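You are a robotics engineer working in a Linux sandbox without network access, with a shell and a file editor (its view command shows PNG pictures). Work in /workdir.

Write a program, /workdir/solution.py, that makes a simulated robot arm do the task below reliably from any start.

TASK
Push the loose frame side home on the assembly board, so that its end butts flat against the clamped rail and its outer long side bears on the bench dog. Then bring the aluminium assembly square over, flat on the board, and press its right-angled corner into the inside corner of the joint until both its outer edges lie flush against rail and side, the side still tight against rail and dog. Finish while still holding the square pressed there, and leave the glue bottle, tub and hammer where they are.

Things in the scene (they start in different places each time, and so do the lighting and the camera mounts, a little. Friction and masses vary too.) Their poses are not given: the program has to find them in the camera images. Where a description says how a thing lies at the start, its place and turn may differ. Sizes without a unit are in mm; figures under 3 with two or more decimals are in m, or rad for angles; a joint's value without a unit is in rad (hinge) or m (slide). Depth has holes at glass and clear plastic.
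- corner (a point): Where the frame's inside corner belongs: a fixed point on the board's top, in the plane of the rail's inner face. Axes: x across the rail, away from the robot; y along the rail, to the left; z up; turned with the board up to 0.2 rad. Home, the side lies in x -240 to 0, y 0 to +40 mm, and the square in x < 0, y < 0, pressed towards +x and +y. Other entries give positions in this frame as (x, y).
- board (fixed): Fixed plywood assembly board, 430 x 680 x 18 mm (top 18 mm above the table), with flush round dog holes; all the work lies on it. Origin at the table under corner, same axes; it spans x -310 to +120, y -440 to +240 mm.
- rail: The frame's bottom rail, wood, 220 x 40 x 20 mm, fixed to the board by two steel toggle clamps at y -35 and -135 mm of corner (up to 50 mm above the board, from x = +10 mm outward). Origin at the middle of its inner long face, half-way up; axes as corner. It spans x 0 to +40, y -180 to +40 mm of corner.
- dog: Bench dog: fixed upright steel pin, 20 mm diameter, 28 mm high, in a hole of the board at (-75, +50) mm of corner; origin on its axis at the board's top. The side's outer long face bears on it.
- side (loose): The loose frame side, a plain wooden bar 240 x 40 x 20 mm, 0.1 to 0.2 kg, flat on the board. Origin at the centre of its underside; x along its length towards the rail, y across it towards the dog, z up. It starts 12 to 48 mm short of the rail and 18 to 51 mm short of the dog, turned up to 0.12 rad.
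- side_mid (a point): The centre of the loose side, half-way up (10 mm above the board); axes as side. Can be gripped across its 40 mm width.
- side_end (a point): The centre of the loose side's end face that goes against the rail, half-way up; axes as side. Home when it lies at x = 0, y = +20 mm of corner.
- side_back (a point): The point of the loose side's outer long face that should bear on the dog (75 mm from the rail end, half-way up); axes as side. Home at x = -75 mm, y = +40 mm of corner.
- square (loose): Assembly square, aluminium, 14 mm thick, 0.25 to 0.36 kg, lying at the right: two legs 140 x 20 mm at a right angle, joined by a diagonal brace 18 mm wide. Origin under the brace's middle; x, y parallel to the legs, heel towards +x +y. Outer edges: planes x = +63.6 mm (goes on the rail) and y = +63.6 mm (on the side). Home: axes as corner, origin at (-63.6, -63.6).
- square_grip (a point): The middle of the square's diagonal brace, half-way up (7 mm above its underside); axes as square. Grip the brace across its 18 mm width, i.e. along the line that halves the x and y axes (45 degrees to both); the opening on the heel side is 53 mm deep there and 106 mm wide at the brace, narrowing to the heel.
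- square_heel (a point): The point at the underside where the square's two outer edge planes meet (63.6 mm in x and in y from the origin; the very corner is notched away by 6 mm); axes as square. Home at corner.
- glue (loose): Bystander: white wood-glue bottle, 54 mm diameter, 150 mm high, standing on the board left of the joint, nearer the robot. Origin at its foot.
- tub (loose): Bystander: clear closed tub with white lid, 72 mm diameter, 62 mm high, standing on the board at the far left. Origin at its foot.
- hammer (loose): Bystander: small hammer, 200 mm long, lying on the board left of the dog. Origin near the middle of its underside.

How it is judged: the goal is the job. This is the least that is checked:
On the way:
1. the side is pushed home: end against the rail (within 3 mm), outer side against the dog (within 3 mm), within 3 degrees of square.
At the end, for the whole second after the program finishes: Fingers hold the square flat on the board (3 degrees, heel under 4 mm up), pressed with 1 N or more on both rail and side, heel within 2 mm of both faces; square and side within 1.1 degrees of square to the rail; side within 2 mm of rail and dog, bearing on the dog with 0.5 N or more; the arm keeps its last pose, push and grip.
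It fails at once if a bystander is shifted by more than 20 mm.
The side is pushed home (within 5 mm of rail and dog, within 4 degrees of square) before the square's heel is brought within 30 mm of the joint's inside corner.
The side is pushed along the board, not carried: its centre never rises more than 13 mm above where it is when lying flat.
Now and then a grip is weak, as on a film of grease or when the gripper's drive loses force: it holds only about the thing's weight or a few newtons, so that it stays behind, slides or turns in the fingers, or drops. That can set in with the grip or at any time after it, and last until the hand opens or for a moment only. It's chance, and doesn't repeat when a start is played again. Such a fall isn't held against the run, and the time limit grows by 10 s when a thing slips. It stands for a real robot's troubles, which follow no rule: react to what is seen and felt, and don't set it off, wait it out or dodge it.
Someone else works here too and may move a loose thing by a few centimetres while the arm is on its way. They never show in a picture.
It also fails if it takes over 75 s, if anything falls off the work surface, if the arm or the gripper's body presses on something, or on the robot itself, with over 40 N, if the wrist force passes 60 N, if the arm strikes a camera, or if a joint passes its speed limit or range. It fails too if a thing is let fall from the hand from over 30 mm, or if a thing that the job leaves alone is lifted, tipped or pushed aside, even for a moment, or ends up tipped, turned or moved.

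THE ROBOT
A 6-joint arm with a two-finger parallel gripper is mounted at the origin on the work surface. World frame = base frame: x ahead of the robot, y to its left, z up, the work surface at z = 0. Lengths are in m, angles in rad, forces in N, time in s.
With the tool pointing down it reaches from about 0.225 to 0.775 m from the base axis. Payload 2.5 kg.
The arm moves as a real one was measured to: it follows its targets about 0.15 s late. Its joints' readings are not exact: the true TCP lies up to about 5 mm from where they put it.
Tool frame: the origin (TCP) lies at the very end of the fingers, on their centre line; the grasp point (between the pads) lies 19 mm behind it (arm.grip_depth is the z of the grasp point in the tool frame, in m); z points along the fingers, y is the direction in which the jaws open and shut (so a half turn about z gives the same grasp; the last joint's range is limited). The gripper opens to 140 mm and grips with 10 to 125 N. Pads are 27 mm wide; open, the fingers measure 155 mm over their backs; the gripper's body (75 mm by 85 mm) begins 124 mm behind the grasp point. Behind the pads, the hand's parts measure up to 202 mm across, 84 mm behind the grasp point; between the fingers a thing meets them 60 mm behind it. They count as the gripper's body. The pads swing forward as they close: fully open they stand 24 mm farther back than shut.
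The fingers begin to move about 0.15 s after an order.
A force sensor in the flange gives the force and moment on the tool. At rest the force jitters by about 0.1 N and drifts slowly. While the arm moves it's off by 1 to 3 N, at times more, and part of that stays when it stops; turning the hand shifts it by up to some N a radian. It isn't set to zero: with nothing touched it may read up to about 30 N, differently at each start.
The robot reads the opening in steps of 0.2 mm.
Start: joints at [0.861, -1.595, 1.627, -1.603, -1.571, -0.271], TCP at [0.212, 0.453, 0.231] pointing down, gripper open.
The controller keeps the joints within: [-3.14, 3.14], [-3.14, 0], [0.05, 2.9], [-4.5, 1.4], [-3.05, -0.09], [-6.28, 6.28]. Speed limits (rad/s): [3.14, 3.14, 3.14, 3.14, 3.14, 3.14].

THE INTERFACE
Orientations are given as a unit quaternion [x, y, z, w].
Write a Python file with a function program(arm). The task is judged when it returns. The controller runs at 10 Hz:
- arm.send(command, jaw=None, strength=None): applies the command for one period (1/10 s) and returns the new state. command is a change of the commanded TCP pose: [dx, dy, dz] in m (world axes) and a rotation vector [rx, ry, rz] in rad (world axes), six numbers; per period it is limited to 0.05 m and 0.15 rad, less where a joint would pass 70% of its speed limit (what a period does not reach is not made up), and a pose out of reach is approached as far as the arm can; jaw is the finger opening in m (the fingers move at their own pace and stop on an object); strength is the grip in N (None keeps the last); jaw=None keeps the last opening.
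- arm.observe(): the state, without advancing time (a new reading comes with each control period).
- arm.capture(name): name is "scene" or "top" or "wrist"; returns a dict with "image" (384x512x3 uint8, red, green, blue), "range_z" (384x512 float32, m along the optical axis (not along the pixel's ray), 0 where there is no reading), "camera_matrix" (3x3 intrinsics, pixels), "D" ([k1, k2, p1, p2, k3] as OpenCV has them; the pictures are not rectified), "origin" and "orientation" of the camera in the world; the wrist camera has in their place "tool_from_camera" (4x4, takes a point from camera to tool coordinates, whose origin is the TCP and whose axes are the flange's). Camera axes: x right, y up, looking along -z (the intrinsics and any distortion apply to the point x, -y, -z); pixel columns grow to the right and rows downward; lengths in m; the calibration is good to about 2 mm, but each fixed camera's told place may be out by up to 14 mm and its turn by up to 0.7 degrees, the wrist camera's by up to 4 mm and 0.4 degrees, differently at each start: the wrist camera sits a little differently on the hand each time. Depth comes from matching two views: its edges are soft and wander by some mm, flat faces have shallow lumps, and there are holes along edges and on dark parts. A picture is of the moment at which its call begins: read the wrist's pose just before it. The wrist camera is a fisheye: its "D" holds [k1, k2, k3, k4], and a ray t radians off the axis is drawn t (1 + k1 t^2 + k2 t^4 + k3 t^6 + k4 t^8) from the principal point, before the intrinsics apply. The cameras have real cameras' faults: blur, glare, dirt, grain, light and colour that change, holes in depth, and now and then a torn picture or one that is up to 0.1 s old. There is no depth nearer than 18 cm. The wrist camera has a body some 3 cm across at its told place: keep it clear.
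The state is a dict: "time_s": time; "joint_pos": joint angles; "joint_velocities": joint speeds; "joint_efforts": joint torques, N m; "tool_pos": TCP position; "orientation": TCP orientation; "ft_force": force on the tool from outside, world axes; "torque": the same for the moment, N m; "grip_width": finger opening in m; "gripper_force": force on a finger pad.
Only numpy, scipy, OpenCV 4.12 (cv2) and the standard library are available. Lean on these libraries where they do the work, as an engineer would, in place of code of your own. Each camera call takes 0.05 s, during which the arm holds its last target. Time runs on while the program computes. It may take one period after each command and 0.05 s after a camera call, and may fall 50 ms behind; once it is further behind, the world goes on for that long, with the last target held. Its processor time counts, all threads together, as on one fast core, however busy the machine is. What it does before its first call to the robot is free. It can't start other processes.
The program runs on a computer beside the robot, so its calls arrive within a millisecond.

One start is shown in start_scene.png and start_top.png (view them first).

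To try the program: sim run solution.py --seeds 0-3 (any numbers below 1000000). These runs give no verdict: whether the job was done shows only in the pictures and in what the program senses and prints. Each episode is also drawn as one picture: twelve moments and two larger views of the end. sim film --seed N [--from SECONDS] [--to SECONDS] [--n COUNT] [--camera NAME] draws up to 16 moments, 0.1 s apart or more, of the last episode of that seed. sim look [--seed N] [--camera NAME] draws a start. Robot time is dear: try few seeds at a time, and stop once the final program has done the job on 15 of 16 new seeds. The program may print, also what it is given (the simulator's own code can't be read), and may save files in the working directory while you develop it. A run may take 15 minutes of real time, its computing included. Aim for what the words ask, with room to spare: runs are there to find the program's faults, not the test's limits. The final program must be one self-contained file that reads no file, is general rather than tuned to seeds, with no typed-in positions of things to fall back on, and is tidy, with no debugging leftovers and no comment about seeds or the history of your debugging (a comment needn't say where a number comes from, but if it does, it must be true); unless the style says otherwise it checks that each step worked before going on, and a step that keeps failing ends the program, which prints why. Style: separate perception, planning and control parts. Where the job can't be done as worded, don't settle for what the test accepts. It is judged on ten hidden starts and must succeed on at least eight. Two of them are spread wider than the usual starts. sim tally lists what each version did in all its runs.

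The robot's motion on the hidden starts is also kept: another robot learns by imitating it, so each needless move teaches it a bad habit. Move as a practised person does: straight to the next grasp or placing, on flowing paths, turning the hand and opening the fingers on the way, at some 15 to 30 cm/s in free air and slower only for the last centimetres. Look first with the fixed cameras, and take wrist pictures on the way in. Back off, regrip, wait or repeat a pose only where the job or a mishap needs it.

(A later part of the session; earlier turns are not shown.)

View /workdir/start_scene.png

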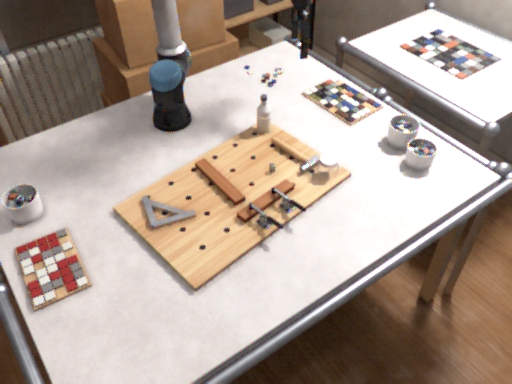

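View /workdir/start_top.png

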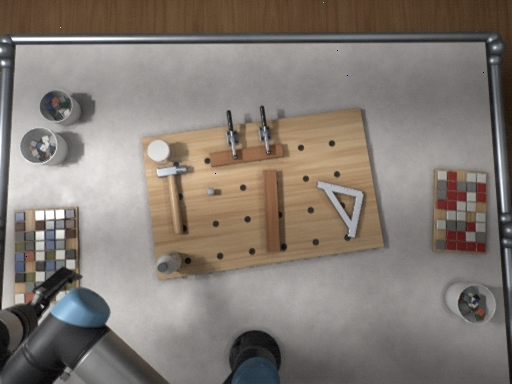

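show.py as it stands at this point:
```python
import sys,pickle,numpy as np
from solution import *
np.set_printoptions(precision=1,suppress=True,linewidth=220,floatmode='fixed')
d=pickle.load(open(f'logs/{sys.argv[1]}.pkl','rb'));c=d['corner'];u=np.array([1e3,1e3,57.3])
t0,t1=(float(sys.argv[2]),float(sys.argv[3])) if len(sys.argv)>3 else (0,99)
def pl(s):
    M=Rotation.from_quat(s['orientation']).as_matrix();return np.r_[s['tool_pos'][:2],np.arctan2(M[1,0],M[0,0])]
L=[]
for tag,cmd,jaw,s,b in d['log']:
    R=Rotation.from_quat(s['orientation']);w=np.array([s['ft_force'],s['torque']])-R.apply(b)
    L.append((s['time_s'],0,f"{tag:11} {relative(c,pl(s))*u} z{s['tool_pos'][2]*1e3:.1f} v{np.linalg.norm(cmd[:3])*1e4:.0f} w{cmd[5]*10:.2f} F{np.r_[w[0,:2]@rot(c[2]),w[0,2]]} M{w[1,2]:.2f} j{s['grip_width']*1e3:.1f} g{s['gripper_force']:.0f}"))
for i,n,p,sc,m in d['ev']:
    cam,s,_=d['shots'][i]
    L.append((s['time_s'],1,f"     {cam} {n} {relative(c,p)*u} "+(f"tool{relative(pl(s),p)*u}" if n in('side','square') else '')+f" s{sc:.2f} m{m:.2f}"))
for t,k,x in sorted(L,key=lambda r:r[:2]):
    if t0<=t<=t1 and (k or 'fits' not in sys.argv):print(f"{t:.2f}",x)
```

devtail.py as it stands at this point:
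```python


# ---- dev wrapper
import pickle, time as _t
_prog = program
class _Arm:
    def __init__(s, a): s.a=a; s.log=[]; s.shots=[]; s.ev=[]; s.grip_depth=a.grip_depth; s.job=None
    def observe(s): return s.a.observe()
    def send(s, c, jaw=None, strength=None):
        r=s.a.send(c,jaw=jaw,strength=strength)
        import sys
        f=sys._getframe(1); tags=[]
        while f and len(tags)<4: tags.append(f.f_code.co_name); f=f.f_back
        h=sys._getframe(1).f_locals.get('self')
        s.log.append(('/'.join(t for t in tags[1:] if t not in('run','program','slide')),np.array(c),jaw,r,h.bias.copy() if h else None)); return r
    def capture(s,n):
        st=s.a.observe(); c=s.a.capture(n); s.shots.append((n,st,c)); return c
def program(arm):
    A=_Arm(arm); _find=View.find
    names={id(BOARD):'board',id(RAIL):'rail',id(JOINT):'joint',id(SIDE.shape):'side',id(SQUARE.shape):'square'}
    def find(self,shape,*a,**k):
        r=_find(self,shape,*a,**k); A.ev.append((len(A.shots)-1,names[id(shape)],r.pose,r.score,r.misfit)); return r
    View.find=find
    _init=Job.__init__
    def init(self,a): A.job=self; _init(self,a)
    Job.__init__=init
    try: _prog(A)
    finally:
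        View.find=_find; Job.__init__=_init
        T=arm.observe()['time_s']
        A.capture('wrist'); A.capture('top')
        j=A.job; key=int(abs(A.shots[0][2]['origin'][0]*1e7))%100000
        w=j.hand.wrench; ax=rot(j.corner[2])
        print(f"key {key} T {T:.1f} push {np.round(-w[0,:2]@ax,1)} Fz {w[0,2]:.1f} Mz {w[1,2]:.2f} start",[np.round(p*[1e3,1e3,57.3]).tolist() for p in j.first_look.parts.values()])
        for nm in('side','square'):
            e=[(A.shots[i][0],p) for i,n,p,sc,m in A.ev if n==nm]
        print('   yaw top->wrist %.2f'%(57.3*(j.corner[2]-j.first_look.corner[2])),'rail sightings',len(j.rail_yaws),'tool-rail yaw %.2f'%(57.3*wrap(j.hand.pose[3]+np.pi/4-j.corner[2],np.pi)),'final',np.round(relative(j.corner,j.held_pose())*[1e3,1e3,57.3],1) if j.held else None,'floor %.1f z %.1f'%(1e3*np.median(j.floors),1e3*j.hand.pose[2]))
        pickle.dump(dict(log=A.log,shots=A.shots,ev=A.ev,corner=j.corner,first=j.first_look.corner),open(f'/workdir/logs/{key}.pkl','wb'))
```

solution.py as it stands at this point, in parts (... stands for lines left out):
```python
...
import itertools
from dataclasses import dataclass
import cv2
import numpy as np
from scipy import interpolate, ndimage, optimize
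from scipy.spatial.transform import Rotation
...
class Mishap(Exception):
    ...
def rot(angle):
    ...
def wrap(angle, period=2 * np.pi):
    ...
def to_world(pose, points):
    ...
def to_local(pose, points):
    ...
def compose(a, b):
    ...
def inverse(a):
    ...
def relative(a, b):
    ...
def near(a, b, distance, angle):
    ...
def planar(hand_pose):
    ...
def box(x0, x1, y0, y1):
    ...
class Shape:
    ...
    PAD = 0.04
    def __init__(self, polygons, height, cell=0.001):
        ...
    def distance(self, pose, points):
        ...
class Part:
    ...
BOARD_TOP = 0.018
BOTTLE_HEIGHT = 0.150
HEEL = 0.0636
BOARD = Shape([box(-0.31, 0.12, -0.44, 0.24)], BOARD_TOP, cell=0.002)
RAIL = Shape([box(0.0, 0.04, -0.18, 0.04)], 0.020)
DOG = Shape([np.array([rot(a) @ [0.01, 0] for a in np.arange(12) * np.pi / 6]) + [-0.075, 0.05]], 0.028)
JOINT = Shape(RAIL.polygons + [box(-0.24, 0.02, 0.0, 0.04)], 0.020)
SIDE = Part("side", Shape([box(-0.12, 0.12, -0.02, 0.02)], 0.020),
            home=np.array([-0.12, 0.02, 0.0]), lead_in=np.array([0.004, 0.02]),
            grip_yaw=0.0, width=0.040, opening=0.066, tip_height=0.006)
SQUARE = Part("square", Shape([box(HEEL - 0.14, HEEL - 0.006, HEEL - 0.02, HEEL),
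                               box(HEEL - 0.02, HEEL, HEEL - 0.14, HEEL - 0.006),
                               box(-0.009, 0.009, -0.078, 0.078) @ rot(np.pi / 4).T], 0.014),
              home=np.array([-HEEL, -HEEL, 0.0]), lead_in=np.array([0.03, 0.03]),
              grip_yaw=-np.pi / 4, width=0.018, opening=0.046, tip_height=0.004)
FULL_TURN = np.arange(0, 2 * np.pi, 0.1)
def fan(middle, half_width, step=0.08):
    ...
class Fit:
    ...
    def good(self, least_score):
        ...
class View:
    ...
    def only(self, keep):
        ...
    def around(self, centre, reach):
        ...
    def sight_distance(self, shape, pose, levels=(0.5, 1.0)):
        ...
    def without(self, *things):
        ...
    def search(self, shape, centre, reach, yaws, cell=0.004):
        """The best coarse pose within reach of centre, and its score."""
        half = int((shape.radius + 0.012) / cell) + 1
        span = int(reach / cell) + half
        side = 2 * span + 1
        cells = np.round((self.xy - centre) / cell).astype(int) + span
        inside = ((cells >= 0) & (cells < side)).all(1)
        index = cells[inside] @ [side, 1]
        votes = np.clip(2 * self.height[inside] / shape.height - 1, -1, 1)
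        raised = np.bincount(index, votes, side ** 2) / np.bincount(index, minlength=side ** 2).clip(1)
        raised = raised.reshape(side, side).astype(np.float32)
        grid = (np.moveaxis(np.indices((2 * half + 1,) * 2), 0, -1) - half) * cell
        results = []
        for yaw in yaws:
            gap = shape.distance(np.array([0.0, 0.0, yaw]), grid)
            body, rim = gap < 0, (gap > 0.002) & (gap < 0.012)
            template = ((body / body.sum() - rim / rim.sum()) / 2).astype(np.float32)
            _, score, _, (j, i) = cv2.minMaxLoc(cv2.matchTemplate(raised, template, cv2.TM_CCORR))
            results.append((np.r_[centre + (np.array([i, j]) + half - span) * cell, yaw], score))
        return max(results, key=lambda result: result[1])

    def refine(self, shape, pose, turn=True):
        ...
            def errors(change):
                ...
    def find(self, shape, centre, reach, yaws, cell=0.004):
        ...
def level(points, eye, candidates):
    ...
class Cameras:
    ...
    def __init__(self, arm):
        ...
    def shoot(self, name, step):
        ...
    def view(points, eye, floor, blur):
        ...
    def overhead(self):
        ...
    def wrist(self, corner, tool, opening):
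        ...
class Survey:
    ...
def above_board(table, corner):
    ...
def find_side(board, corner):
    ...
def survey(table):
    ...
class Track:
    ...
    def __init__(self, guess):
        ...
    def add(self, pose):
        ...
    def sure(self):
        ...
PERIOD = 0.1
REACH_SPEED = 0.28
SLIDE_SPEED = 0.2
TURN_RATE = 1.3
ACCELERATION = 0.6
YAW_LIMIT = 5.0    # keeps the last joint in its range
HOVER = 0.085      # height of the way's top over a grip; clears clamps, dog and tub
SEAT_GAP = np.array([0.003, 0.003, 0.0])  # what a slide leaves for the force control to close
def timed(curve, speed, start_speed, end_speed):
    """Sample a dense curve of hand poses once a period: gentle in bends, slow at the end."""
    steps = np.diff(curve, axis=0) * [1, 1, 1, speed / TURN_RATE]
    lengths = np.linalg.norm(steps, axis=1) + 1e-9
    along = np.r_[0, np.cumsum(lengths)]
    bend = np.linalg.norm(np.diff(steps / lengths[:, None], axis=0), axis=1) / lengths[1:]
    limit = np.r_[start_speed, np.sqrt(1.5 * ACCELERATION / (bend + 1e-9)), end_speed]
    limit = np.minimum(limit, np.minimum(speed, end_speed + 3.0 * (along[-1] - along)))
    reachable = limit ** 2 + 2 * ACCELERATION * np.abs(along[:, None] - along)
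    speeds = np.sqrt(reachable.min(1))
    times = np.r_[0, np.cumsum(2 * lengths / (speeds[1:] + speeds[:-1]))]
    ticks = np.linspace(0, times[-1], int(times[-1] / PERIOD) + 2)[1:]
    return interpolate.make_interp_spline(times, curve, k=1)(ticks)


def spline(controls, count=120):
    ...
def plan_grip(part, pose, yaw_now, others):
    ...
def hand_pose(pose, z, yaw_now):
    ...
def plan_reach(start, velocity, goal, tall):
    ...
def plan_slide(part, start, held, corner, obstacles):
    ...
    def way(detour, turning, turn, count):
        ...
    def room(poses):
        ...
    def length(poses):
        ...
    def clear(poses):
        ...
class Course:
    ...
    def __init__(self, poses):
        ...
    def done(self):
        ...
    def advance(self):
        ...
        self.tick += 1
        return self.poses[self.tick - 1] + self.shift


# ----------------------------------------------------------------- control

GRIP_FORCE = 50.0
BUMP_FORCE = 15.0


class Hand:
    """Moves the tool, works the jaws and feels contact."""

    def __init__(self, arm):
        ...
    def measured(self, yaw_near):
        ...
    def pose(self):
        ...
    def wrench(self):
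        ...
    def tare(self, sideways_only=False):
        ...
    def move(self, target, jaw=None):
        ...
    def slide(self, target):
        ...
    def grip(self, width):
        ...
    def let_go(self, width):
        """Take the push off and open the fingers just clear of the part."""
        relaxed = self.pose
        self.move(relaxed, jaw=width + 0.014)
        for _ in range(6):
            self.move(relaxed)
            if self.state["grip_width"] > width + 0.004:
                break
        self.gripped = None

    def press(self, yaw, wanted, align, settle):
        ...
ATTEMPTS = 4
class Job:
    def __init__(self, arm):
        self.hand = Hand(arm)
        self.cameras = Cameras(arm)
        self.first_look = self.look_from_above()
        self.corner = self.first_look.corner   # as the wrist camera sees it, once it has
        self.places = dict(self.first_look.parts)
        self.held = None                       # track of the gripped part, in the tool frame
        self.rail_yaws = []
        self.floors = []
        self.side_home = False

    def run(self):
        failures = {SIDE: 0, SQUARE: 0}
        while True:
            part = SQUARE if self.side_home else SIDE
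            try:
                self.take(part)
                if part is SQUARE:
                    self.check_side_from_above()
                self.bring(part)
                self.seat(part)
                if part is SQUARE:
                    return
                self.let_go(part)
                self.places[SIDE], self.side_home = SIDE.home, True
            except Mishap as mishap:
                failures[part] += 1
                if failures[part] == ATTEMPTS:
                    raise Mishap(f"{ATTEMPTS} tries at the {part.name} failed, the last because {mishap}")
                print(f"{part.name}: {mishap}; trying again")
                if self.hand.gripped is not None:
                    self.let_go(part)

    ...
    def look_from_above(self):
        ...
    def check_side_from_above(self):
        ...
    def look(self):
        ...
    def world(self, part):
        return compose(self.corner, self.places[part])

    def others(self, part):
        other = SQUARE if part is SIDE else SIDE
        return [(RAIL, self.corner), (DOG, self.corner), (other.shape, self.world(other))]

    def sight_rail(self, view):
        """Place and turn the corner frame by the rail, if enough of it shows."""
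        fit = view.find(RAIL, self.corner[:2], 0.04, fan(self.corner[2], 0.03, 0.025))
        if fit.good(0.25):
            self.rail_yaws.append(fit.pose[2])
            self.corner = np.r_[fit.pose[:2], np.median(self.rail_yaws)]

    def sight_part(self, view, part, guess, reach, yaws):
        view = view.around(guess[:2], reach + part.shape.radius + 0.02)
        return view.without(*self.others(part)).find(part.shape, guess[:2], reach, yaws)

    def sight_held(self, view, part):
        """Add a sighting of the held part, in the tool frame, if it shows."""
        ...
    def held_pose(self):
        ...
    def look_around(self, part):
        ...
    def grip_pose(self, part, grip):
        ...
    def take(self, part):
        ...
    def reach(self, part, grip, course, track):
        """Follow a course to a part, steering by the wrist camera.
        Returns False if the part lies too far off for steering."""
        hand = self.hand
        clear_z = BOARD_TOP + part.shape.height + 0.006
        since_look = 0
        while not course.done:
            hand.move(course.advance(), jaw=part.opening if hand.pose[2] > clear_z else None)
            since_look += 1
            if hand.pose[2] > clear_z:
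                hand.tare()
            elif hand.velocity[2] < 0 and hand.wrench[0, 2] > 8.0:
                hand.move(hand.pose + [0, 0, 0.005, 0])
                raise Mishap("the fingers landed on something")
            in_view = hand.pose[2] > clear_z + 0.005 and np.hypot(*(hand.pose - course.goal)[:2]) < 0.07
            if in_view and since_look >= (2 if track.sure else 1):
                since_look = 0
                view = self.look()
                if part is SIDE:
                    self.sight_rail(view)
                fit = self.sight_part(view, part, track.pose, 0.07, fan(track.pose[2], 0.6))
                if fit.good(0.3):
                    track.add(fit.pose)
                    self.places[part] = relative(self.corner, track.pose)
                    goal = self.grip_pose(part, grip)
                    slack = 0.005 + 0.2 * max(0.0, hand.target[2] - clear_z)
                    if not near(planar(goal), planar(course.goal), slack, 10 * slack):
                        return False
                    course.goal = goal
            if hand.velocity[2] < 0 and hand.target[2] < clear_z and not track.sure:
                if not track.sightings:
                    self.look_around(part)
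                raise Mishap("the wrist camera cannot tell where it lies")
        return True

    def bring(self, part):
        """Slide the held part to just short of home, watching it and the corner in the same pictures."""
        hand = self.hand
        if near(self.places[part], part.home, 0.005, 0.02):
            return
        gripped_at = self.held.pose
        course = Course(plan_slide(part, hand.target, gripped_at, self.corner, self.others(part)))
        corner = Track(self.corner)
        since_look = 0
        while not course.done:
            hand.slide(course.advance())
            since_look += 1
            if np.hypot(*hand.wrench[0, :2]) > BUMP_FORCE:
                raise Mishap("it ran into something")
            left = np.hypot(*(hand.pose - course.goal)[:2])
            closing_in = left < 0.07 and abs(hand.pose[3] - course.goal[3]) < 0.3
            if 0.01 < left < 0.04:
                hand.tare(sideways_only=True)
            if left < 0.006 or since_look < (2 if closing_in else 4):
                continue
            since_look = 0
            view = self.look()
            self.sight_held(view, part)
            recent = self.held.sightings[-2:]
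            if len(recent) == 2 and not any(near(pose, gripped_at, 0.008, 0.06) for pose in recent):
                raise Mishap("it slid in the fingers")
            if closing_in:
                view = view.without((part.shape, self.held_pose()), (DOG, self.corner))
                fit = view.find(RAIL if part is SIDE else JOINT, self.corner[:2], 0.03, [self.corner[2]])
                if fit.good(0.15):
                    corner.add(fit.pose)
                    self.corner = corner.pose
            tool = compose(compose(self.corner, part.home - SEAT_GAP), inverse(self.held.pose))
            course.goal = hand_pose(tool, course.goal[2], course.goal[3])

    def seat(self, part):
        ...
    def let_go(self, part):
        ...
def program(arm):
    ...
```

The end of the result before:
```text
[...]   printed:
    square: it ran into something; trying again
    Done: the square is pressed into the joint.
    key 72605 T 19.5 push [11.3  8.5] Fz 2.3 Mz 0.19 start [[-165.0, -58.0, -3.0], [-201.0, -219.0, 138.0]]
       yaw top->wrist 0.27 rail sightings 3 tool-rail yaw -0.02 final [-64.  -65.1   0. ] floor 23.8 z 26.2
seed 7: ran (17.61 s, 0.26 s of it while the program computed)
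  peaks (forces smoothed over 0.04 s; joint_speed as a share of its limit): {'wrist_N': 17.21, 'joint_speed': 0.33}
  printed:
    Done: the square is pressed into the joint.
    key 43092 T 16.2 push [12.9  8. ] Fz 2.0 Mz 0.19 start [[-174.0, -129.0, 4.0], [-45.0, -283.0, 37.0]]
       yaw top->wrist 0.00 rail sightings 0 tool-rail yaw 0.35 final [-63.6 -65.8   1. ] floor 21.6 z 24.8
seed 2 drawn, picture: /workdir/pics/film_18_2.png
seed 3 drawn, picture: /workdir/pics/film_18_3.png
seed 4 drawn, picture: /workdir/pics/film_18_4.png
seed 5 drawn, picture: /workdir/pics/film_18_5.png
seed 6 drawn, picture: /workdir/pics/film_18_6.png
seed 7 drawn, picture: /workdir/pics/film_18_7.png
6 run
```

```bash
cd /workdir; python3 show.py 36314 13.5 18.5; echo; python3 show.py 72605 12.5 17; echo; python3 show.py 43092 0 8
```

```text
13.53 reach/take  [ -75.8 -239.6   62.3] z32.4 v141 w-0.00 F[ -7.5 -12.7  -1.2] M0.48 j32.0 g0
13.62 reach/take  [ -75.7 -239.7   62.2] z43.4 v122 w-0.00 F[ -7.3 -12.3  -0.9] M0.49 j32.0 g0
13.62      wrist square [ -77.8 -237.1  -68.3] tool[   1.4    3.1 -130.5] s0.55 m0.08
13.78 reach/take  [ -75.5 -239.7   62.4] z58.4 v65 w0.28 F[ 0.2 -0.0  0.9] M-0.01 j32.0 g0
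13.78      wrist square [ -77.8 -236.9  -68.4] tool[   1.5    3.3 -130.8] s0.58 m0.08
13.93 reach/take  [ -76.1 -239.0   63.5] z66.0 v12 w0.16 F[-0.2  0.2  1.2] M-0.00 j45.8 g0
14.03 reach/take  [ -76.6 -238.4   64.3] z67.0 v61 w0.11 F[-0.1 -0.3  0.8] M0.01 j46.0 g0
14.03      wrist square [ -78.0 -236.8  -68.3] tool[   0.9    2.0 -132.6] s0.64 m0.08
14.18 reach/take  [ -77.2 -237.7   65.2] z62.2 v109 w0.08 F[-0.8  0.5  0.8] M0.01 j46.0 g0
14.28 reach/take  [ -77.3 -237.5   65.6] z55.0 v92 w0.05 F[ 0.1 -0.3 -0.1] M0.00 j46.0 g0
14.28      wrist square [ -78.1 -236.6  -67.9] tool[   0.4    1.1 -133.6] s0.64 m0.08
14.43 reach/take  [ -77.7 -237.1   66.1] z43.9 v69 w0.03 F[ 0.2 -0.2  0.4] M0.00 j46.0 g0
14.53 reach/take  [ -77.7 -237.1   66.2] z38.0 v51 w0.02 F[-0.6  0.1  0.2] M0.00 j46.0 g0
14.62 reach/take  [ -77.9 -237.0   66.4] z32.6 v38 w0.02 F[ 0.1  0.1 -0.4] M-0.01 j46.0 g0
14.72 reach/take  [ -77.9 -236.9   66.5] z28.2 v29 w0.02 F[-0.2  0.1  0.1] M0.01 j46.0 g0
14.82 grip/take   [ -78.1 -236.8   66.6] z25.0 v0 w0.00 F[-0.6 -0.3 -0.4] M0.00 j46.0 g0
14.93 grip/take   [ -78.1 -236.8   66.7] z23.7 v0 w0.00 F[-0.3 -0.4 -0.1] M-0.01 j36.1 g0
15.03 grip/take   [ -77.8 -236.9   66.7] z23.8 v0 w0.00 F[ 2.6 -1.0  0.7] M-0.01 j14.8 g52
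15.12 grip/take   [ -77.8 -236.9   66.7] z23.7 v0 w0.00 F[-1.3  0.2  5.5] M-0.01 j14.8 g53
15.12      top side [-114.7   20.0   -1.4] tool[221.3 135.5 -68.1] s0.72 m0.21
15.28 bring       [ -77.9 -236.8   66.7] z23.8 v30 w0.01 F[ 0.8 -1.8  3.2] M-0.01 j14.8 g53
15.38 bring       [ -79.3 -235.1   66.8] z23.7 v84 w0.12 F[ 1.2 -2.0  1.6] M-0.02 j14.8 g53
15.47 bring       [ -82.9 -229.9   67.4] z23.7 v126 w0.46 F[-0.1 -2.2  1.5] M-0.03 j14.8 g52
15.57 bring       [ -88.4 -221.1   69.5] z23.6 v137 w0.87 F[-0.5 -2.0  0.3] M-0.03 j14.8 g52
15.57      wrist square [ -89.6 -220.6  -65.7] tool[   0.1    1.4 -135.1] s0.49 m0.08
15.72 bring       [ -95.5 -207.0   74.4] z23.6 v119 w1.03 F[-1.2 -2.5 -0.4] M-0.03 j14.8 g52
15.82 bring       [ -98.7 -197.8   78.9] z23.6 v104 w1.09 F[-1.8 -3.3  0.3] M-0.05 j14.8 g52
15.93 bring       [-101.2 -187.8   84.6] z23.6 v95 w1.12 F[-4.0 -3.1  0.5] M-0.04 j14.8 g52
16.02 bring       [-102.8 -178.1   90.8] z23.5 v91 w1.14 F[-4.0 -3.8  0.2] M-0.06 j14.8 g52
16.02      wrist square [-104.3 -177.7  -44.5] tool[   0.4    1.5 -135.3] s0.49 m0.08
16.18 bring       [-103.7 -166.5   98.9] z23.6 v88 w1.15 F[-5.4 -5.6  0.6] M-0.08 j14.8 g52
16.27 bring       [-103.5 -159.2  104.3] z23.6 v89 w1.15 F[-5.0 -6.3  0.9] M-0.11 j14.8 g52
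16.38 bring       [-102.7 -150.8  110.5] z23.6 v93 w1.13 F[-6.4 -6.4  1.2] M-0.14 j14.8 g52
16.48 bring       [-101.1 -141.9  116.9] z23.6 v102 w1.09 F[-6.2 -8.0  1.1] M-0.15 j14.8 g52
16.48      wrist square [-102.6 -142.0  -18.5] tool[   0.6    1.4 -135.4] s0.49 m0.08
16.62 bring       [ -98.1 -129.8  124.7] z23.6 v120 w0.99 F[-7.8 -9.6  1.0] M-0.22 j14.8 g52
16.73 bring       [ -95.0 -121.0  129.3] z23.6 v123 w0.55 F[ -7.7 -10.4   1.2] M-0.23 j14.8 g52
16.73      wrist square [ -96.3 -121.4   -6.0] tool[   0.5    1.2 -135.3] s0.50 m0.08
16.73      wrist joint [-0.2  0.4  0.0]  s0.45 m0.15
16.88 bring       [ -89.5 -107.8  133.8] z23.6 v110 w0.05 F[ -8.2 -11.4   1.5] M-0.25 j14.8 g53
16.98 bring       [-86.1 -99.4 134.8] z23.6 v98 w0.00 F[ -7.6 -11.3   2.3] M-0.25 j14.8 g53
16.98      wrist square [-87.5 -99.8  -0.5] tool[   0.7    1.2 -135.3] s0.49 m0.08
16.98      wrist joint [-0.1  0.3  0.0]  s0.45 m0.14
17.12 bring       [-81.1 -88.5 135.2] z23.6 v73 w0.00 F[-0.7 -0.8  2.6] M-0.01 j14.8 g53
17.23 bring       [-78.0 -83.1 135.3] z23.6 v55 w0.00 F[-0.4  0.4  1.9] M-0.00 j14.8 g53
17.23      wrist square [-79.2 -83.6  -0.1] tool[   0.5    1.3 -135.3] s0.50 m0.08
17.23      wrist joint [0.0 0.0 0.0]  s0.46 m0.13
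17.38 bring       [-74.0 -76.9 135.3] z23.6 v41 w0.00 F[-0.7  0.3  2.6] M0.00 j14.8 g53
17.48 bring       [-71.8 -74.0 135.3] z23.7 v31 w0.00 F[-0.5  0.4  1.8] M-0.01 j14.8 g53
17.48      wrist square [-73.4 -74.3   0.1] tool[   0.9    1.3 -135.2] s0.50 m0.09
17.48      wrist joint [ 0.2 -0.1  0.0]  s0.45 m0.12
17.62 bring       [-69.3 -70.7 135.3] z23.7 v23 w0.00 F[-0.4 -0.0  2.0] M-0.00 j14.8 g53
17.73 bring       [-67.9 -69.2 135.3] z23.7 v17 w0.00 F[-0.3  0.1  2.2] M0.01 j14.8 g53
17.82 bring       [-66.7 -67.9 135.3] z23.7 v12 w0.00 F[-0.8  0.2  2.1] M0.00 j14.8 g53
17.93 press/seat  [-65.7 -66.9 135.3] z23.7 v5 w0.00 F[ 0.2 -0.0  1.9] M0.01 j14.8 g53
18.02 press/seat  [-65.3 -66.3 135.3] z23.7 v5 w0.00 F[0.6 0.2 2.0] M0.01 j14.8 g53
18.12 press/seat  [-65.1 -65.7 135.3] z23.7 v5 w0.00 F[ 0.7 -0.2  1.6] M-0.00 j14.8 g53
18.23 press/seat  [-65.1 -65.2 135.3] z23.7 v5 w0.00 F[ 0.6 -0.2  1.6] M-0.01 j14.8 g53
18.32 press/seat  [-65.1 -64.7 135.3] z23.7 v5 w0.00 F[ 0.7 -0.1  1.3] M-0.00 j14.8 g53
18.43 press/seat  [-65.1 -64.2 135.3] z23.7 v5 w0.00 F[ 0.9 -0.2  1.7] M-0.01 j14.8 g53

12.54 bring       [-157.2 -166.8 -137.2] z26.1 v56 w-1.23 F[-7.2 -2.9  2.2] M0.28 j14.6 g51
12.64 bring       [-153.5 -162.6 -144.1] z26.1 v55 w-1.23 F[-7.7 -3.2  2.1] M0.33 j14.6 g51
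12.64      wrist square [-154.0 -162.7   81.1] tool[   0.5   -0.2 -134.8] s0.51 m0.09
12.79 bring       [-148.9 -157.3 -152.8] z26.1 v55 w-1.23 F[-10.3  -2.3   2.4] M0.36 j14.6 g51
12.89 bring       [-145.9 -153.9 -158.7] z26.1 v55 w-1.23 F[-10.6  -1.3   2.0] M0.36 j14.6 g51
12.99 bring       [-142.5 -150.0 -165.3] z26.1 v55 w-1.23 F[-11.0  -1.4   1.5] M0.37 j14.6 g51
13.09 bring       [-138.9 -146.0 -172.2] z26.1 v56 w-1.23 F[-10.7  -0.6   2.2] M0.38 j14.6 g51
13.09      wrist square [-139.3 -145.8   53.0] tool[   0.4   -0.2 -134.8] s0.51 m0.08
13.24 bring       [-134.3 -140.7  179.1] z26.1 v57 w-1.22 F[-12.1   0.2   1.8] M0.40 j14.6 g51
13.34 bring       [-131.2 -137.2  173.2] z26.2 v60 w-1.22 F[-12.0   0.4   1.3] M0.40 j14.6 g51
13.44 bring       [-127.4 -133.1  166.6] z26.2 v64 w-1.21 F[-13.7   1.9   2.0] M0.40 j14.6 g51
13.54 bring       [-123.3 -128.5  159.8] z26.2 v70 w-1.20 F[-13.8   3.3   2.0] M0.38 j14.6 g51
13.54      wrist square [-124.1 -128.4   24.9] tool[   0.8    0.1 -134.9] s0.52 m0.08
13.69 bring       [-117.7 -122.2  151.3] z26.2 v80 w-1.17 F[-14.0   3.4   2.3] M0.39 j14.6 g51
13.79 bring       [-113.4 -117.5  145.8] z26.2 v91 w-0.96 F[-13.7   3.7   3.0] M0.35 j14.6 g51
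13.89 bring       [-107.9 -111.5  140.5] z26.2 v91 w-0.46 F[-13.6   4.6   2.7] M0.32 j14.6 g51
13.89      wrist square [-108.6 -111.2    5.6] tool[   0.8    0.2 -134.9] s0.51 m0.09
13.89      wrist joint [-1.6 -0.7  0.0]  s0.46 m0.16
14.04 bring       [-100.3 -103.2  136.1] z26.3 v100 w-0.02 F[-14.1   4.7   2.8] M0.30 j14.6 g51
14.14 bring       [-95.0 -97.4 135.2] z26.3 v101 w0.00 F[-14.2   5.4   2.7] M0.28 j14.6 g51
14.24 let_go/let_go [-90.1 -92.0 135.0] z26.3 v141 w0.06 F[-11.9   7.5   2.0] M0.28 j14.6 g51
14.34 let_go/let_go [-92.3 -94.2 135.1] z26.1 v0 w0.00 F[-12.7   6.9   0.1] M0.30 j24.6 g0
14.44 reach/take  [-94.2 -96.4 135.2] z26.5 v29 w0.00 F[-13.0   7.4  -0.8] M0.31 j32.0 g0
14.54 reach/take  [-94.9 -97.1 135.2] z28.7 v85 w0.00 F[-12.7   7.0  -1.1] M0.30 j32.0 g0
14.64 reach/take  [-95.1 -97.3 135.2] z35.1 v140 w0.00 F[-12.5   6.7  -1.8] M0.30 j32.0 g0
14.74 reach/take  [-95.0 -97.3 135.2] z46.0 v119 w0.00 F[-12.8   6.5  -0.6] M0.28 j32.0 g0
14.74      wrist square [-93.2 -93.1   0.4] tool[   1.7   -4.3 -134.8] s0.60 m0.08
14.89 reach/take  [-94.7 -97.2 135.2] z60.7 v64 w0.01 F[-0.6  0.1  0.8] M0.00 j32.0 g0
14.89      wrist square [-93.1 -93.1   0.2] tool[   1.8   -4.1 -135.0] s0.61 m0.08
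15.04 reach/take  [-94.3 -96.2 135.3] z68.1 v11 w0.00 F[-0.3 -0.2  0.8] M-0.03 j45.8 g0
15.14 reach/take  [-94.0 -95.3 135.3] z69.0 v61 w-0.00 F[0.5 0.1 0.9] M-0.00 j46.0 g0
15.14      wrist square [-93.0 -93.1   0.3] tool[   0.9   -2.3 -135.0] s0.65 m0.08
15.29 reach/take  [-93.7 -94.4 135.3] z64.2 v108 w0.00 F[-0.1 -0.1  1.1] M0.01 j46.0 g0
15.39 reach/take  [-93.5 -94.0 135.3] z57.0 v91 w-0.00 F[ 0.4  0.7 -0.1] M0.00 j46.0 g0
15.39      wrist square [-92.9 -93.0   0.3] tool[   0.3   -1.1 -135.0] s0.64 m0.07
15.54 reach/take  [-93.5 -93.6 135.3] z46.0 v68 w-0.00 F[-0.3  0.0 -0.0] M-0.00 j46.0 g0
15.64 reach/take  [-93.3 -93.5 135.3] z40.2 v51 w-0.00 F[-0.3  0.4 -0.1] M0.00 j46.0 g0
15.74 reach/take  [-93.2 -93.3 135.3] z34.8 v38 w-0.00 F[ 0.5  0.3 -0.0] M0.02 j46.0 g0
15.84 reach/take  [-93.2 -93.2 135.3] z30.4 v29 w-0.00 F[ 0.5 -0.2 -0.6] M-0.00 j46.0 g0
15.94 grip/take   [-93.1 -93.1 135.3] z27.2 v0 w0.00 F[-0.2 -0.1 -0.4] M-0.00 j46.0 g0
16.04 grip/take   [-93.1 -93.1 135.3] z25.9 v0 w0.00 F[ 0.2 -0.2 -0.1] M0.00 j36.1 g0
16.14 grip/take   [-92.8 -93.1 135.3] z25.9 v0 w0.00 F[ 2.1 -0.2  0.9] M-0.00 j14.6 g51
16.24 grip/take   [-92.7 -93.1 135.3] z25.9 v0 w0.00 F[-0.9  0.6  5.0] M-0.01 j14.6 g52
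16.24      top side [-124.8   27.0   -1.3] tool[ 107.3  -62.8 -136.5] s0.70 m0.22
16.39 bring       [-92.7 -93.0 135.3] z25.9 v27 w-0.00 F[-2.0 -1.2  5.1] M0.01 j14.6 g52
16.49 bring       [-91.3 -91.7 135.2] z25.9 v77 w-0.02 F[-1.2 -1.6  3.4] M-0.01 j14.6 g52
16.49      wrist square [-91.4 -92.2   0.3] tool[  -0.3    0.4 -135.0] s0.50 m0.09
16.49      wrist joint [0.0 0.0 0.0]  s0.46 m0.15
16.64 bring       [-86.5 -86.6 135.1] z26.0 v80 w-0.02 F[ 0.1 -1.6  2.5] M-0.00 j14.6 g52
16.74 bring       [-82.3 -82.4 135.0] z26.0 v59 w-0.00 F[ 1.0 -0.4  2.0] M-0.02 j14.6 g52
16.74      wrist square [-82.3 -82.8   0.1] tool[  -0.4    0.3 -134.9] s0.51 m0.09
16.74      wrist joint [2.8 2.1 0.0]  s0.47 m0.15
16.89 bring       [-76.9 -76.8 135.0] z26.0 v56 w-0.00 F[0.3 0.9 2.7] M0.01 j14.6 g52
16.99 bring       [-73.6 -73.7 135.0] z26.0 v40 w-0.00 F[-0.1  0.1  2.1] M0.01 j14.6 g52
16.99      wrist square [-73.6 -74.1  -0.0] tool[  -0.4    0.3 -135.0] s0.50 m0.08
16.99      wrist joint [-0.7 -1.4  0.0]  s0.46 m0.10

0.00      top board [-13.5  -4.0  -0.1]  s0.71 m0.23
0.00      top side [-187.9 -133.0    4.1] tool[-364.4 -409.9  -66.8] s0.77 m0.18
0.00      top square [ -59.4 -286.9   37.1] tool[-467.7 -581.8  -33.8] s0.64 m0.21
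0.41 reach/take  [-455.4  345.1   70.8] z231.1 v70 w-0.15 F[ 2.5 -5.4  0.8] M0.00 j140.0 g0
0.51 reach/take  [-453.4  341.4   70.3] z230.7 v70 w-0.15 F[-0.3 -0.1 -0.3] M-0.01 j130.2 g0
0.61 reach/take  [-450.2  335.7   69.5] z230.1 v113 w-0.24 F[-0.5  0.1 -0.7] M-0.01 j105.2 g0
0.71 reach/take  [-445.2  327.0   68.3] z229.1 v187 w-0.40 F[-0.4  0.7  0.4] M-0.01 j80.2 g0
0.81 reach/take  [-437.4  313.4   66.4] z227.6 v235 w-0.50 F[ 0.2 -0.0 -0.2] M0.00 j66.1 g0
0.91 reach/take  [-427.1  295.4   63.9] z225.5 v254 w-0.54 F[ 0.6  0.2 -0.4] M-0.00 j65.9 g0
1.01 reach/take  [-415.4  274.8   61.0] z223.0 v254 w-0.54 F[ 0.9 -2.0  0.4] M-0.01 j65.9 g0
1.11 reach/take  [-403.2  253.2   58.0] z220.2 v254 w-0.54 F[ 1.4 -0.1 -0.2] M-0.02 j65.9 g0
1.21 reach/take  [-390.9  231.2   54.9] z217.3 v254 w-0.54 F[ 2.3 -0.4 -0.1] M-0.00 j65.9 g0
1.31 reach/take  [-378.6  209.3   51.8] z214.1 v254 w-0.54 F[ 0.1 -0.3  1.0] M-0.01 j65.9 g0
1.41 reach/take  [-366.3  187.3   48.8] z210.8 v254 w-0.54 F[ 1.1 -0.2 -1.0] M-0.02 j65.9 g0
1.51 reach/take  [-354.0  165.3   45.7] z207.3 v255 w-0.54 F[1.0 0.8 1.0] M0.00 j65.9 g0
1.61 reach/take  [-341.7  143.4   42.6] z203.6 v255 w-0.53 F[ 0.5 -0.4  0.0] M-0.02 j65.9 g0
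1.71 reach/take  [-329.4  121.5   39.6] z199.7 v255 w-0.53 F[ 1.1 -0.0 -0.2] M-0.01 j65.9 g0
1.81 reach/take  [-317.1   99.6   36.5] z195.5 v255 w-0.53 F[ 1.4 -1.4  0.5] M-0.01 j65.9 g0
1.91 reach/take  [-304.9   77.8   33.4] z190.9 v255 w-0.53 F[ 1.7  0.5 -1.4] M-0.00 j65.9 g0
2.01 reach/take  [-292.7   56.0   30.4] z186.0 v255 w-0.53 F[ 2.2  0.0 -0.3] M-0.02 j65.9 g0
2.11 reach/take  [-280.5   34.3   27.4] z180.6 v255 w-0.53 F[0.8 0.0 0.0] M-0.01 j65.9 g0
2.21 reach/take  [-268.4   12.7   24.3] z174.6 v256 w-0.52 F[-1.0  0.9 -0.6] M-0.02 j65.9 g0
2.31 reach/take  [-256.4   -8.8   21.3] z167.9 v256 w-0.52 F[0.0 1.1 0.2] M-0.01 j65.9 g0
2.41 reach/take  [-244.5  -30.1   18.4] z160.1 v257 w-0.51 F[0.8 1.7 0.3] M-0.00 j65.9 g0
2.51 reach/take  [-232.7  -51.0   15.4] z151.0 v259 w-0.49 F[ 1.7 -0.6  0.2] M-0.01 j65.9 g0
2.61 reach/take  [-221.4  -71.3   12.6] z139.9 v261 w-0.46 F[ 0.9 -1.0  1.4] M-0.01 j65.9 g0
2.71 reach/take  [-210.6  -90.6    9.9] z126.4 v263 w-0.40 F[ 1.4 -1.3  0.9] M-0.01 j65.9 g0
2.71      wrist rail [-5.8  3.4  1.3]  s0.15 m0.11
2.71      wrist side [-176.9 -128.0    5.4] tool[ 26.7 -42.6  -4.6] s0.63 m0.08
2.86 reach/take  [-198.6 -112.1    7.0] z105.4 v226 w-0.17 F[ 0.4 -0.1  0.1] M-0.01 j65.9 g0
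2.86      wrist rail [-15.5  39.8   3.4]  s0.19 m0.04
2.86      wrist side [-177.1 -127.7    5.0] tool[ 19.5 -18.1  -2.0] s0.73 m0.07
3.01 reach/take  [-189.4 -122.7    5.7] z86.6 v172 w-0.07 F[ 0.6 -0.9 -0.2] M-0.00 j65.9 g0
3.11 reach/take  [-184.8 -126.2    5.2] z73.7 v129 w-0.02 F[ 1.1 -0.8 -0.8] M0.00 j65.9 g0
3.11      wrist rail [-6.7 17.8  0.9]  s0.20 m0.07
3.11      wrist side [-177.0 -128.3    5.3] tool[ 7.6 -2.8  0.1] s0.73 m0.08
3.26 reach/take  [-181.2 -128.2    5.0] z57.3 v95 w0.02 F[ 0.3 -0.2 -0.5] M-0.01 j65.9 g0
3.36 reach/take  [-179.7 -128.5    5.0] z49.1 v71 w0.02 F[-0.1  0.7  0.1] M-0.00 j65.9 g0
3.36      wrist rail [-6.6 -1.6  2.5]  s0.21 m0.04
3.36      wrist side [-175.6 -128.4    5.2] tool[ 4.1 -0.3  0.2] s0.70 m0.08
3.51 reach/take  [-178.6 -128.4    5.1] z39.6 v52 w0.01 F[-0.2  0.7  0.2] M-0.01 j65.9 g0
3.61 reach/take  [-178.0 -128.4    5.1] z35.0 v39 w0.01 F[-0.6  0.8 -0.4] M-0.00 j65.9 g0
3.71 reach/take  [-177.6 -128.4    5.2] z30.8 v29 w0.01 F[ 0.1  0.6 -0.1] M-0.00 j65.9 g0
3.81 grip/take   [-177.3 -128.3    5.2] z27.7 v0 w0.00 F[-0.3  0.6 -0.3] M-0.01 j65.9 g0
3.91 grip/take   [-177.1 -128.3    5.2] z26.4 v0 w0.00 F[-0.4  0.5 -0.3] M-0.00 j56.0 g0
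4.01 grip/take   [-176.6 -128.4    5.2] z26.5 v0 w0.00 F[-3.2  1.7 10.0] M0.01 j37.4 g50
4.11 grip/take   [-176.6 -128.4    5.2] z26.4 v0 w0.00 F[-3.3  1.7 11.0] M-0.01 j37.4 g50
4.21 bring       [-176.6 -128.2    5.2] z26.4 v28 w-0.00 F[-3.1 -1.2  8.6] M0.01 j37.4 g50
4.31 bring       [-176.0 -126.2    5.2] z26.5 v82 w-0.02 F[-0.8 -1.4  3.5] M-0.00 j37.4 g50
4.41 bring       [-174.3 -120.1    5.1] z26.5 v137 w-0.07 F[-0.5 -1.2  0.4] M-0.00 j37.4 g49
4.51 bring       [-171.2 -109.3    4.8] z26.5 v183 w-0.15 F[-0.7 -0.1 -1.8] M-0.01 j37.4 g49
4.51      wrist side [-171.3 -105.8    4.9] tool[0.2 3.5 0.1] s0.50 m0.07
4.66 bring       [-165.5  -90.4    4.0] z26.5 v177 w-0.20 F[-0.6 -0.2 -2.1] M-0.01 j37.4 g49
4.76 bring       [-161.3  -76.8    3.1] z26.5 v181 w-0.22 F[-0.6 -0.0 -0.9] M-0.01 j37.4 g49
4.86 bring       [-156.3  -60.8    2.1] z26.5 v168 w-0.18 F[-0.4  0.1 -0.6] M-0.00 j37.4 g49
4.96 bring       [-151.6  -45.0    1.1] z26.5 v128 w-0.09 F[-0.0  0.3  1.8] M-0.01 j37.4 g50
4.96      wrist side [-151.2  -41.6    1.2] tool[0.4 3.4 0.1] s0.50 m0.07
4.96      wrist rail [-1.4  2.9  0.0]  s0.34 m0.13
5.11 bring       [-146.3  -27.6    0.2] z26.5 v137 w-0.02 F[-0.4 -0.5  2.4] M0.01 j37.4 g50
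5.21 bring       [-141.5  -17.9    0.0] z26.6 v98 w-0.00 F[ 0.2 -0.5  1.7] M-0.01 j37.4 g50
5.21      wrist side [-141.1  -14.6    0.2] tool[0.3 3.3 0.2] s0.50 m0.07
5.21      wrist rail [-0.9  2.9  0.0]  s0.45 m0.12
5.36 bring       [-135.3   -6.4   -0.1] z26.6 v72 w-0.00 F[-0.1 -1.0  3.0] M0.00 j37.4 g50
5.46 bring       [-132.3   -0.7   -0.1] z26.6 v52 w-0.00 F[0.4 0.2 3.1] M0.01 j37.4 g50
5.46      wrist side [-132.0    2.5    0.0] tool[0.2 3.2 0.1] s0.49 m0.07
5.46      wrist rail [-0.7  2.8  0.0]  s0.53 m0.11
5.61 bring       [-129.0    5.6   -0.1] z26.7 v38 w-0.00 F[-0.5 -0.4  3.3] M-0.01 j37.4 g50
5.71 bring       [-127.5    8.7   -0.1] z26.7 v28 w-0.00 F[ 0.0 -0.1  3.2] M0.01 j37.4 g50
5.71      wrist side [-127.2   12.0    0.0] tool[0.3 3.3 0.1] s0.50 m0.07
5.71      wrist rail [-0.2  2.7  0.0]  s0.59 m0.12
5.86 bring       [-126.0   12.3   -0.1] z26.7 v22 w-0.00 F[-0.4  0.3  3.5] M0.01 j37.4 g50
5.96 bring       [-125.2   14.0   -0.1] z26.7 v18 w-0.00 F[-0.4  0.1  2.4] M0.00 j37.4 g50
6.06 press/seat  [-124.4   15.6   -0.1] z26.8 v5 w0.00 F[-0.2  0.5  1.7] M-0.01 j37.4 g50
6.16 press/seat  [-124.0   16.6   -0.1] z26.8 v5 w0.00 F[0.3 0.4 1.7] M-0.00 j37.4 g50
6.26 press/seat  [-123.9   17.2   -0.1] z26.8 v5 w0.00 F[0.6 0.7 1.5] M-0.01 j37.4 g50
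6.36 press/seat  [-123.9   17.6   -0.1] z26.8 v5 w0.00 F[-0.4 -1.6  2.4] M-0.05 j37.4 g50
6.46 press/seat  [-123.9   17.8   -0.2] z26.8 v4 w0.00 F[-0.9 -4.3  2.8] M-0.15 j37.4 g50
6.56 press/seat  [-123.9   17.9   -0.2] z26.8 v2 w0.00 F[-1.1 -5.9  3.2] M-0.22 j37.4 g50
6.66 press/seat  [-123.9   18.0   -0.2] z26.8 v5 w0.00 F[-1.8 -7.0  3.9] M-0.26 j37.4 g50
6.76 press/seat  [-123.7   18.0   -0.2] z26.8 v5 w0.00 F[-3.0 -7.3  4.6] M-0.34 j37.4 g50
6.86 press/seat  [-123.3   17.9   -0.2] z26.8 v5 w0.00 F[-2.6 -6.5  3.3] M-0.33 j37.4 g50
6.96 press/seat  [-122.8   17.9   -0.2] z26.8 v5 w0.00 F[-2.3 -6.6  1.6] M-0.31 j37.4 g50
7.06 press/seat  [-122.4   17.8   -0.2] z26.8 v5 w0.00 F[-1.9 -5.6  0.8] M-0.29 j37.4 g50
7.16 press/seat  [-121.9   17.8   -0.2] z26.8 v5 w0.00 F[-1.7 -5.0  0.3] M-0.27 j37.4 g50
7.26 press/seat  [-121.6   17.8   -0.2] z26.8 v5 w0.00 F[-5.4 -5.2  4.0] M-0.26 j37.4 g50
7.36 press/seat  [-121.5   17.8   -0.2] z26.8 v3 w0.00 F[-9.8 -5.4  7.9] M-0.27 j37.4 g50
7.46 press/seat  [-121.4   17.8   -0.2] z26.8 v3 w0.00 F[-12.5  -5.4   9.1] M-0.28 j37.4 g50
7.46      wrist side [-123.7   20.8   -0.2] tool[-2.3  3.1  0.0] s0.46 m0.07
7.61 let_go/let_go [-121.4   17.7   -0.2] z26.8 v16 w-0.01 F[-11.5  -4.5   7.0] M-0.27 j37.4 g50
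7.71 let_go/let_go [-121.3   17.8   -0.2] z26.9 v0 w0.00 F[0.8 1.8 0.4] M-0.01 j47.3 g0
7.81 reach/take  [-121.3   17.9   -0.2] z27.2 v35 w-0.00 F[ 0.5  1.6 -0.6] M0.00 j54.0 g0
7.91 reach/take  [-121.5   17.8   -0.2] z29.7 v84 w-0.00 F[ 0.6  1.7 -1.4] M0.00 j54.0 g0
```

```bash
cd /workdir; python3 - <<'E'
s=open('solution.py').read()
def rep(a,b):
    global s
    assert s.count(a)==1,a
    s=s.replace(a,b)
rep('''        """The best coarse pose within reach of centre, and its score."""''','''        """The best coarse pose within reach of centre, and its score. Ties go to the nearest."""''')
rep('''        results = []
''','''        remoteness = 0.03 * np.hypot(*np.indices((2 * (span - half) + 1,) * 2) - (span - half)) * cell / reach
        results = []
''')
rep('''            _, score, _, (j, i) = cv2.minMaxLoc(cv2.matchTemplate(raised, template, cv2.TM_CCORR))
''','''            scores = cv2.matchTemplate(raised, template, cv2.TM_CCORR) - remoteness
            _, score, _, (j, i) = cv2.minMaxLoc(scores)
''')
rep("make_interp_spline(times, curve, k=1)","make_interp_spline(times, curve, k=2)")
rep("BUMP_FORCE = 15.0","BUMP_FORCE = 12.0")
rep("        relaxed = self.pose\n","        relaxed = self.pose if np.hypot(*self.wrench[0, :2]) > 5.0 else self.target\n")
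rep("""        self.corner = self.first_look.corner   # as the wrist camera sees it, once it has
""","""        self.corner_track = Track(self.first_look.corner)
""")
rep("        self.rail_yaws = []\n","")
rep("""    def run(self):
""","""    @property
    def corner(self):
        return self.corner_track.pose

    def run(self):
""")
i=s.index("    def sight_rail");j=s.index("    def sight_part")
s=s[:i]+'''    def sight_corner(self, view):
        """Place the corner frame by the rail; once the side is home, shift it by the whole joint."""
        if self.side_home:
            fit = view.find(JOINT, self.corner[:2], 0.03, [self.corner[2]])
        else:
            fit = view.find(RAIL, self.corner[:2], 0.04, fan(self.corner[2], 0.03, 0.025))
        if fit.good(0.15 if self.side_home else 0.25):
            self.corner_track.add(fit.pose)

'''+s[j:]
rep("self.sight_rail(view)","self.sight_corner(view)")
rep("        corner = Track(self.corner)\n","        self.corner_track = Track(self.corner)\n")
rep("""                view = view.without((part.shape, self.held_pose()), (DOG, self.corner))
                fit = view.find(RAIL if part is SIDE else JOINT, self.corner[:2], 0.03, [self.corner[2]])
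                if fit.good(0.15):
                    corner.add(fit.pose)
                    self.corner = corner.pose
""","""                self.sight_corner(view.without((part.shape, self.held_pose()), (DOG, self.corner)))
""")
rep("if 0.01 < left < 0.04:","if left > 0.01:")
open('solution.py','w').write(s)
d=open('devtail.py').read()
d=d.replace("'rail sightings',len(j.rail_yaws),","")
d=d.replace("""            e=[(A.shots[i][0],p) for i,n,p,sc,m in A.ev if n==nm]
""","""            e=[(A.shots[i][1]['time_s'],relative(j.corner,p)) for i,n,p,sc,m in A.ev if n==nm and A.shots[i][0]=='wrist']
            f=j.first_look.parts[SIDE if nm=='side' else SQUARE]
            if len(e)>2: print('   ',nm,'wrist-top',np.round((e[2][1]-f)[:2]*1e3),end='')
""")
open('devtail.py','w').write(d)
E
cat solution.py devtail.py > dev.py; sim run dev.py --seeds 10-17 | grep -v drawn
```

```text
seed 10: ran (20.22 s, 0.27 s of it while the program computed)
  peaks (forces smoothed over 0.04 s; joint_speed as a share of its limit): {'wrist_N': 17.78, 'joint_speed': 0.39}
  printed:
    Done: the square is pressed into the joint.
    key 10913 T 18.8 push [13.   8.2] Fz 2.6 Mz 0.12 start [[-176.0, -110.0, 4.0], [-35.0, -336.0, -128.0]]
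        side wrist-top [-2.  9.]    square wrist-top [-5.  7.]   yaw top->wrist 1.13 tool-rail yaw -0.04 final [-63.7 -63.8   0.2] floor 18.8 z 23.1
seed 11: ran (18.67 s, 0.27 s of it while the program computed)
  peaks (forces smoothed over 0.04 s; joint_speed as a share of its limit): {'wrist_N': 18.77, 'joint_speed': 0.42}
  printed:
    Done: the square is pressed into the joint.
    key 62770 T 17.3 push [11.2  8. ] Fz 3.1 Mz 0.16 start [[-158.0, -61.0, -5.0], [-84.0, -311.0, 133.0]]
        side wrist-top [-2.  1.]    square wrist-top [-5. -9.]   yaw top->wrist 0.72 tool-rail yaw -0.13 final [-63.3 -65.    0.5] floor 19.3 z 23.7
seed 12: ran (17.51 s, 0.26 s of it while the program computed)
  peaks (forces smoothed over 0.04 s; joint_speed as a share of its limit): {'wrist_N': 18.02, 'joint_speed': 0.36}
  printed:
    Done: the square is pressed into the joint.
    key 90508 T 16.1 push [11.3  8.1] Fz 2.2 Mz 0.16 start [[-174.0, -47.0, -5.0], [-25.0, -323.0, 59.0]]
        side wrist-top [-0.  2.]    square wrist-top [-4. -3.]   yaw top->wrist 1.16 tool-rail yaw 0.07 final [-63.1 -64.4   0.4] floor 24.1 z 26.3
seed 13: ran (26.42 s, 0.28 s of it while the program computed)
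  peaks (forces smoothed over 0.04 s; joint_speed as a share of its limit): {'wrist_N': 17.27, 'joint_speed': 0.42}
  printed:
    side: the grip gave way; trying again
    side: the push met no firm stop; trying again
    Done: the square is pressed into the joint.
    key 78490 T 25.0 push [13.   8.1] Fz 2.8 Mz -0.08 start [[-147.0, -20.0, -7.0], [-102.0, -295.0, 177.0]]
        side wrist-top [ 5. -0.]    square wrist-top [-8.  3.]   yaw top->wrist 1.37 tool-rail yaw -0.03 final [-64.8 -64.2  -0.3] floor 22.7 z 25.9
seed 14: ran (20.27 s, 0.42 s of it while the program computed)
  peaks (forces smoothed over 0.04 s; joint_speed as a share of its limit): {'wrist_N': 19.35, 'joint_speed': 0.42}
  printed:
    Done: the square is pressed into the joint.
    key 36589 T 18.9 push [11.7  9.3] Fz 1.2 Mz 0.10 start [[-144.0, -47.0, 3.0], [27.0, -312.0, 162.0]]
        side wrist-top [-3.  4.]    square wrist-top [-5.  2.]   yaw top->wrist 0.39 tool-rail yaw -0.07 final [-63.8 -63.9  -0.1] floor 21.5 z 23.5
seed 15: ran (19.16 s, 0.26 s of it while the program computed)
  peaks (forces smoothed over 0.04 s; joint_speed as a share of its limit): {'wrist_N': 18.34, 'joint_speed': 0.41}
  printed:
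    Done: the square is pressed into the joint.
    key 54869 T 17.8 push [13.3  8.3] Fz 2.6 Mz 0.12 start [[-163.0, -141.0, -2.0], [-5.0, -285.0, 97.0]]
        side wrist-top [-3.  3.]    square wrist-top [-11.  -0.]   yaw top->wrist 0.51 tool-rail yaw 0.15 final [-63.4 -65.    0.5] floor 23.7 z 26.2
seed 16: ran (18.43 s, 0.38 s of it while the program computed)
  peaks (forces smoothed over 0.04 s; joint_speed as a share of its limit): {'wrist_N': 17.76, 'joint_speed': 0.38}
  printed:
    Done: the square is pressed into the joint.
    key 87202 T 17.0 push [13.3  8.1] Fz 2.7 Mz 0.12 start [[-149.0, -41.0, 5.0], [-86.0, -294.0, -74.0]]
        side wrist-top [-3.  7.]    square wrist-top [-6.  3.]   yaw top->wrist 0.83 tool-rail yaw 0.18 final [-64.  -64.    0.1] floor 22.5 z 25.6
seed 17: ran (17.66 s, 0.26 s of it while the program computed)
  peaks (forces smoothed over 0.04 s; joint_speed as a share of its limit): {'wrist_N': 18.36, 'joint_speed': 0.24}
  printed:
    Done: the square is pressed into the joint.
    key 70888 T 16.3 push [13.3  7.7] Fz 2.5 Mz 0.07 start [[-152.0, -70.0, 1.0], [-94.0, -282.0, 15.0]]
        side wrist-top [-2.  3.]    square wrist-top [-3. -0.]   yaw top->wrist 0.59 tool-rail yaw 0.37 final [-63.4 -64.6   0.4] floor 23.0 z 25.9
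8 run
```

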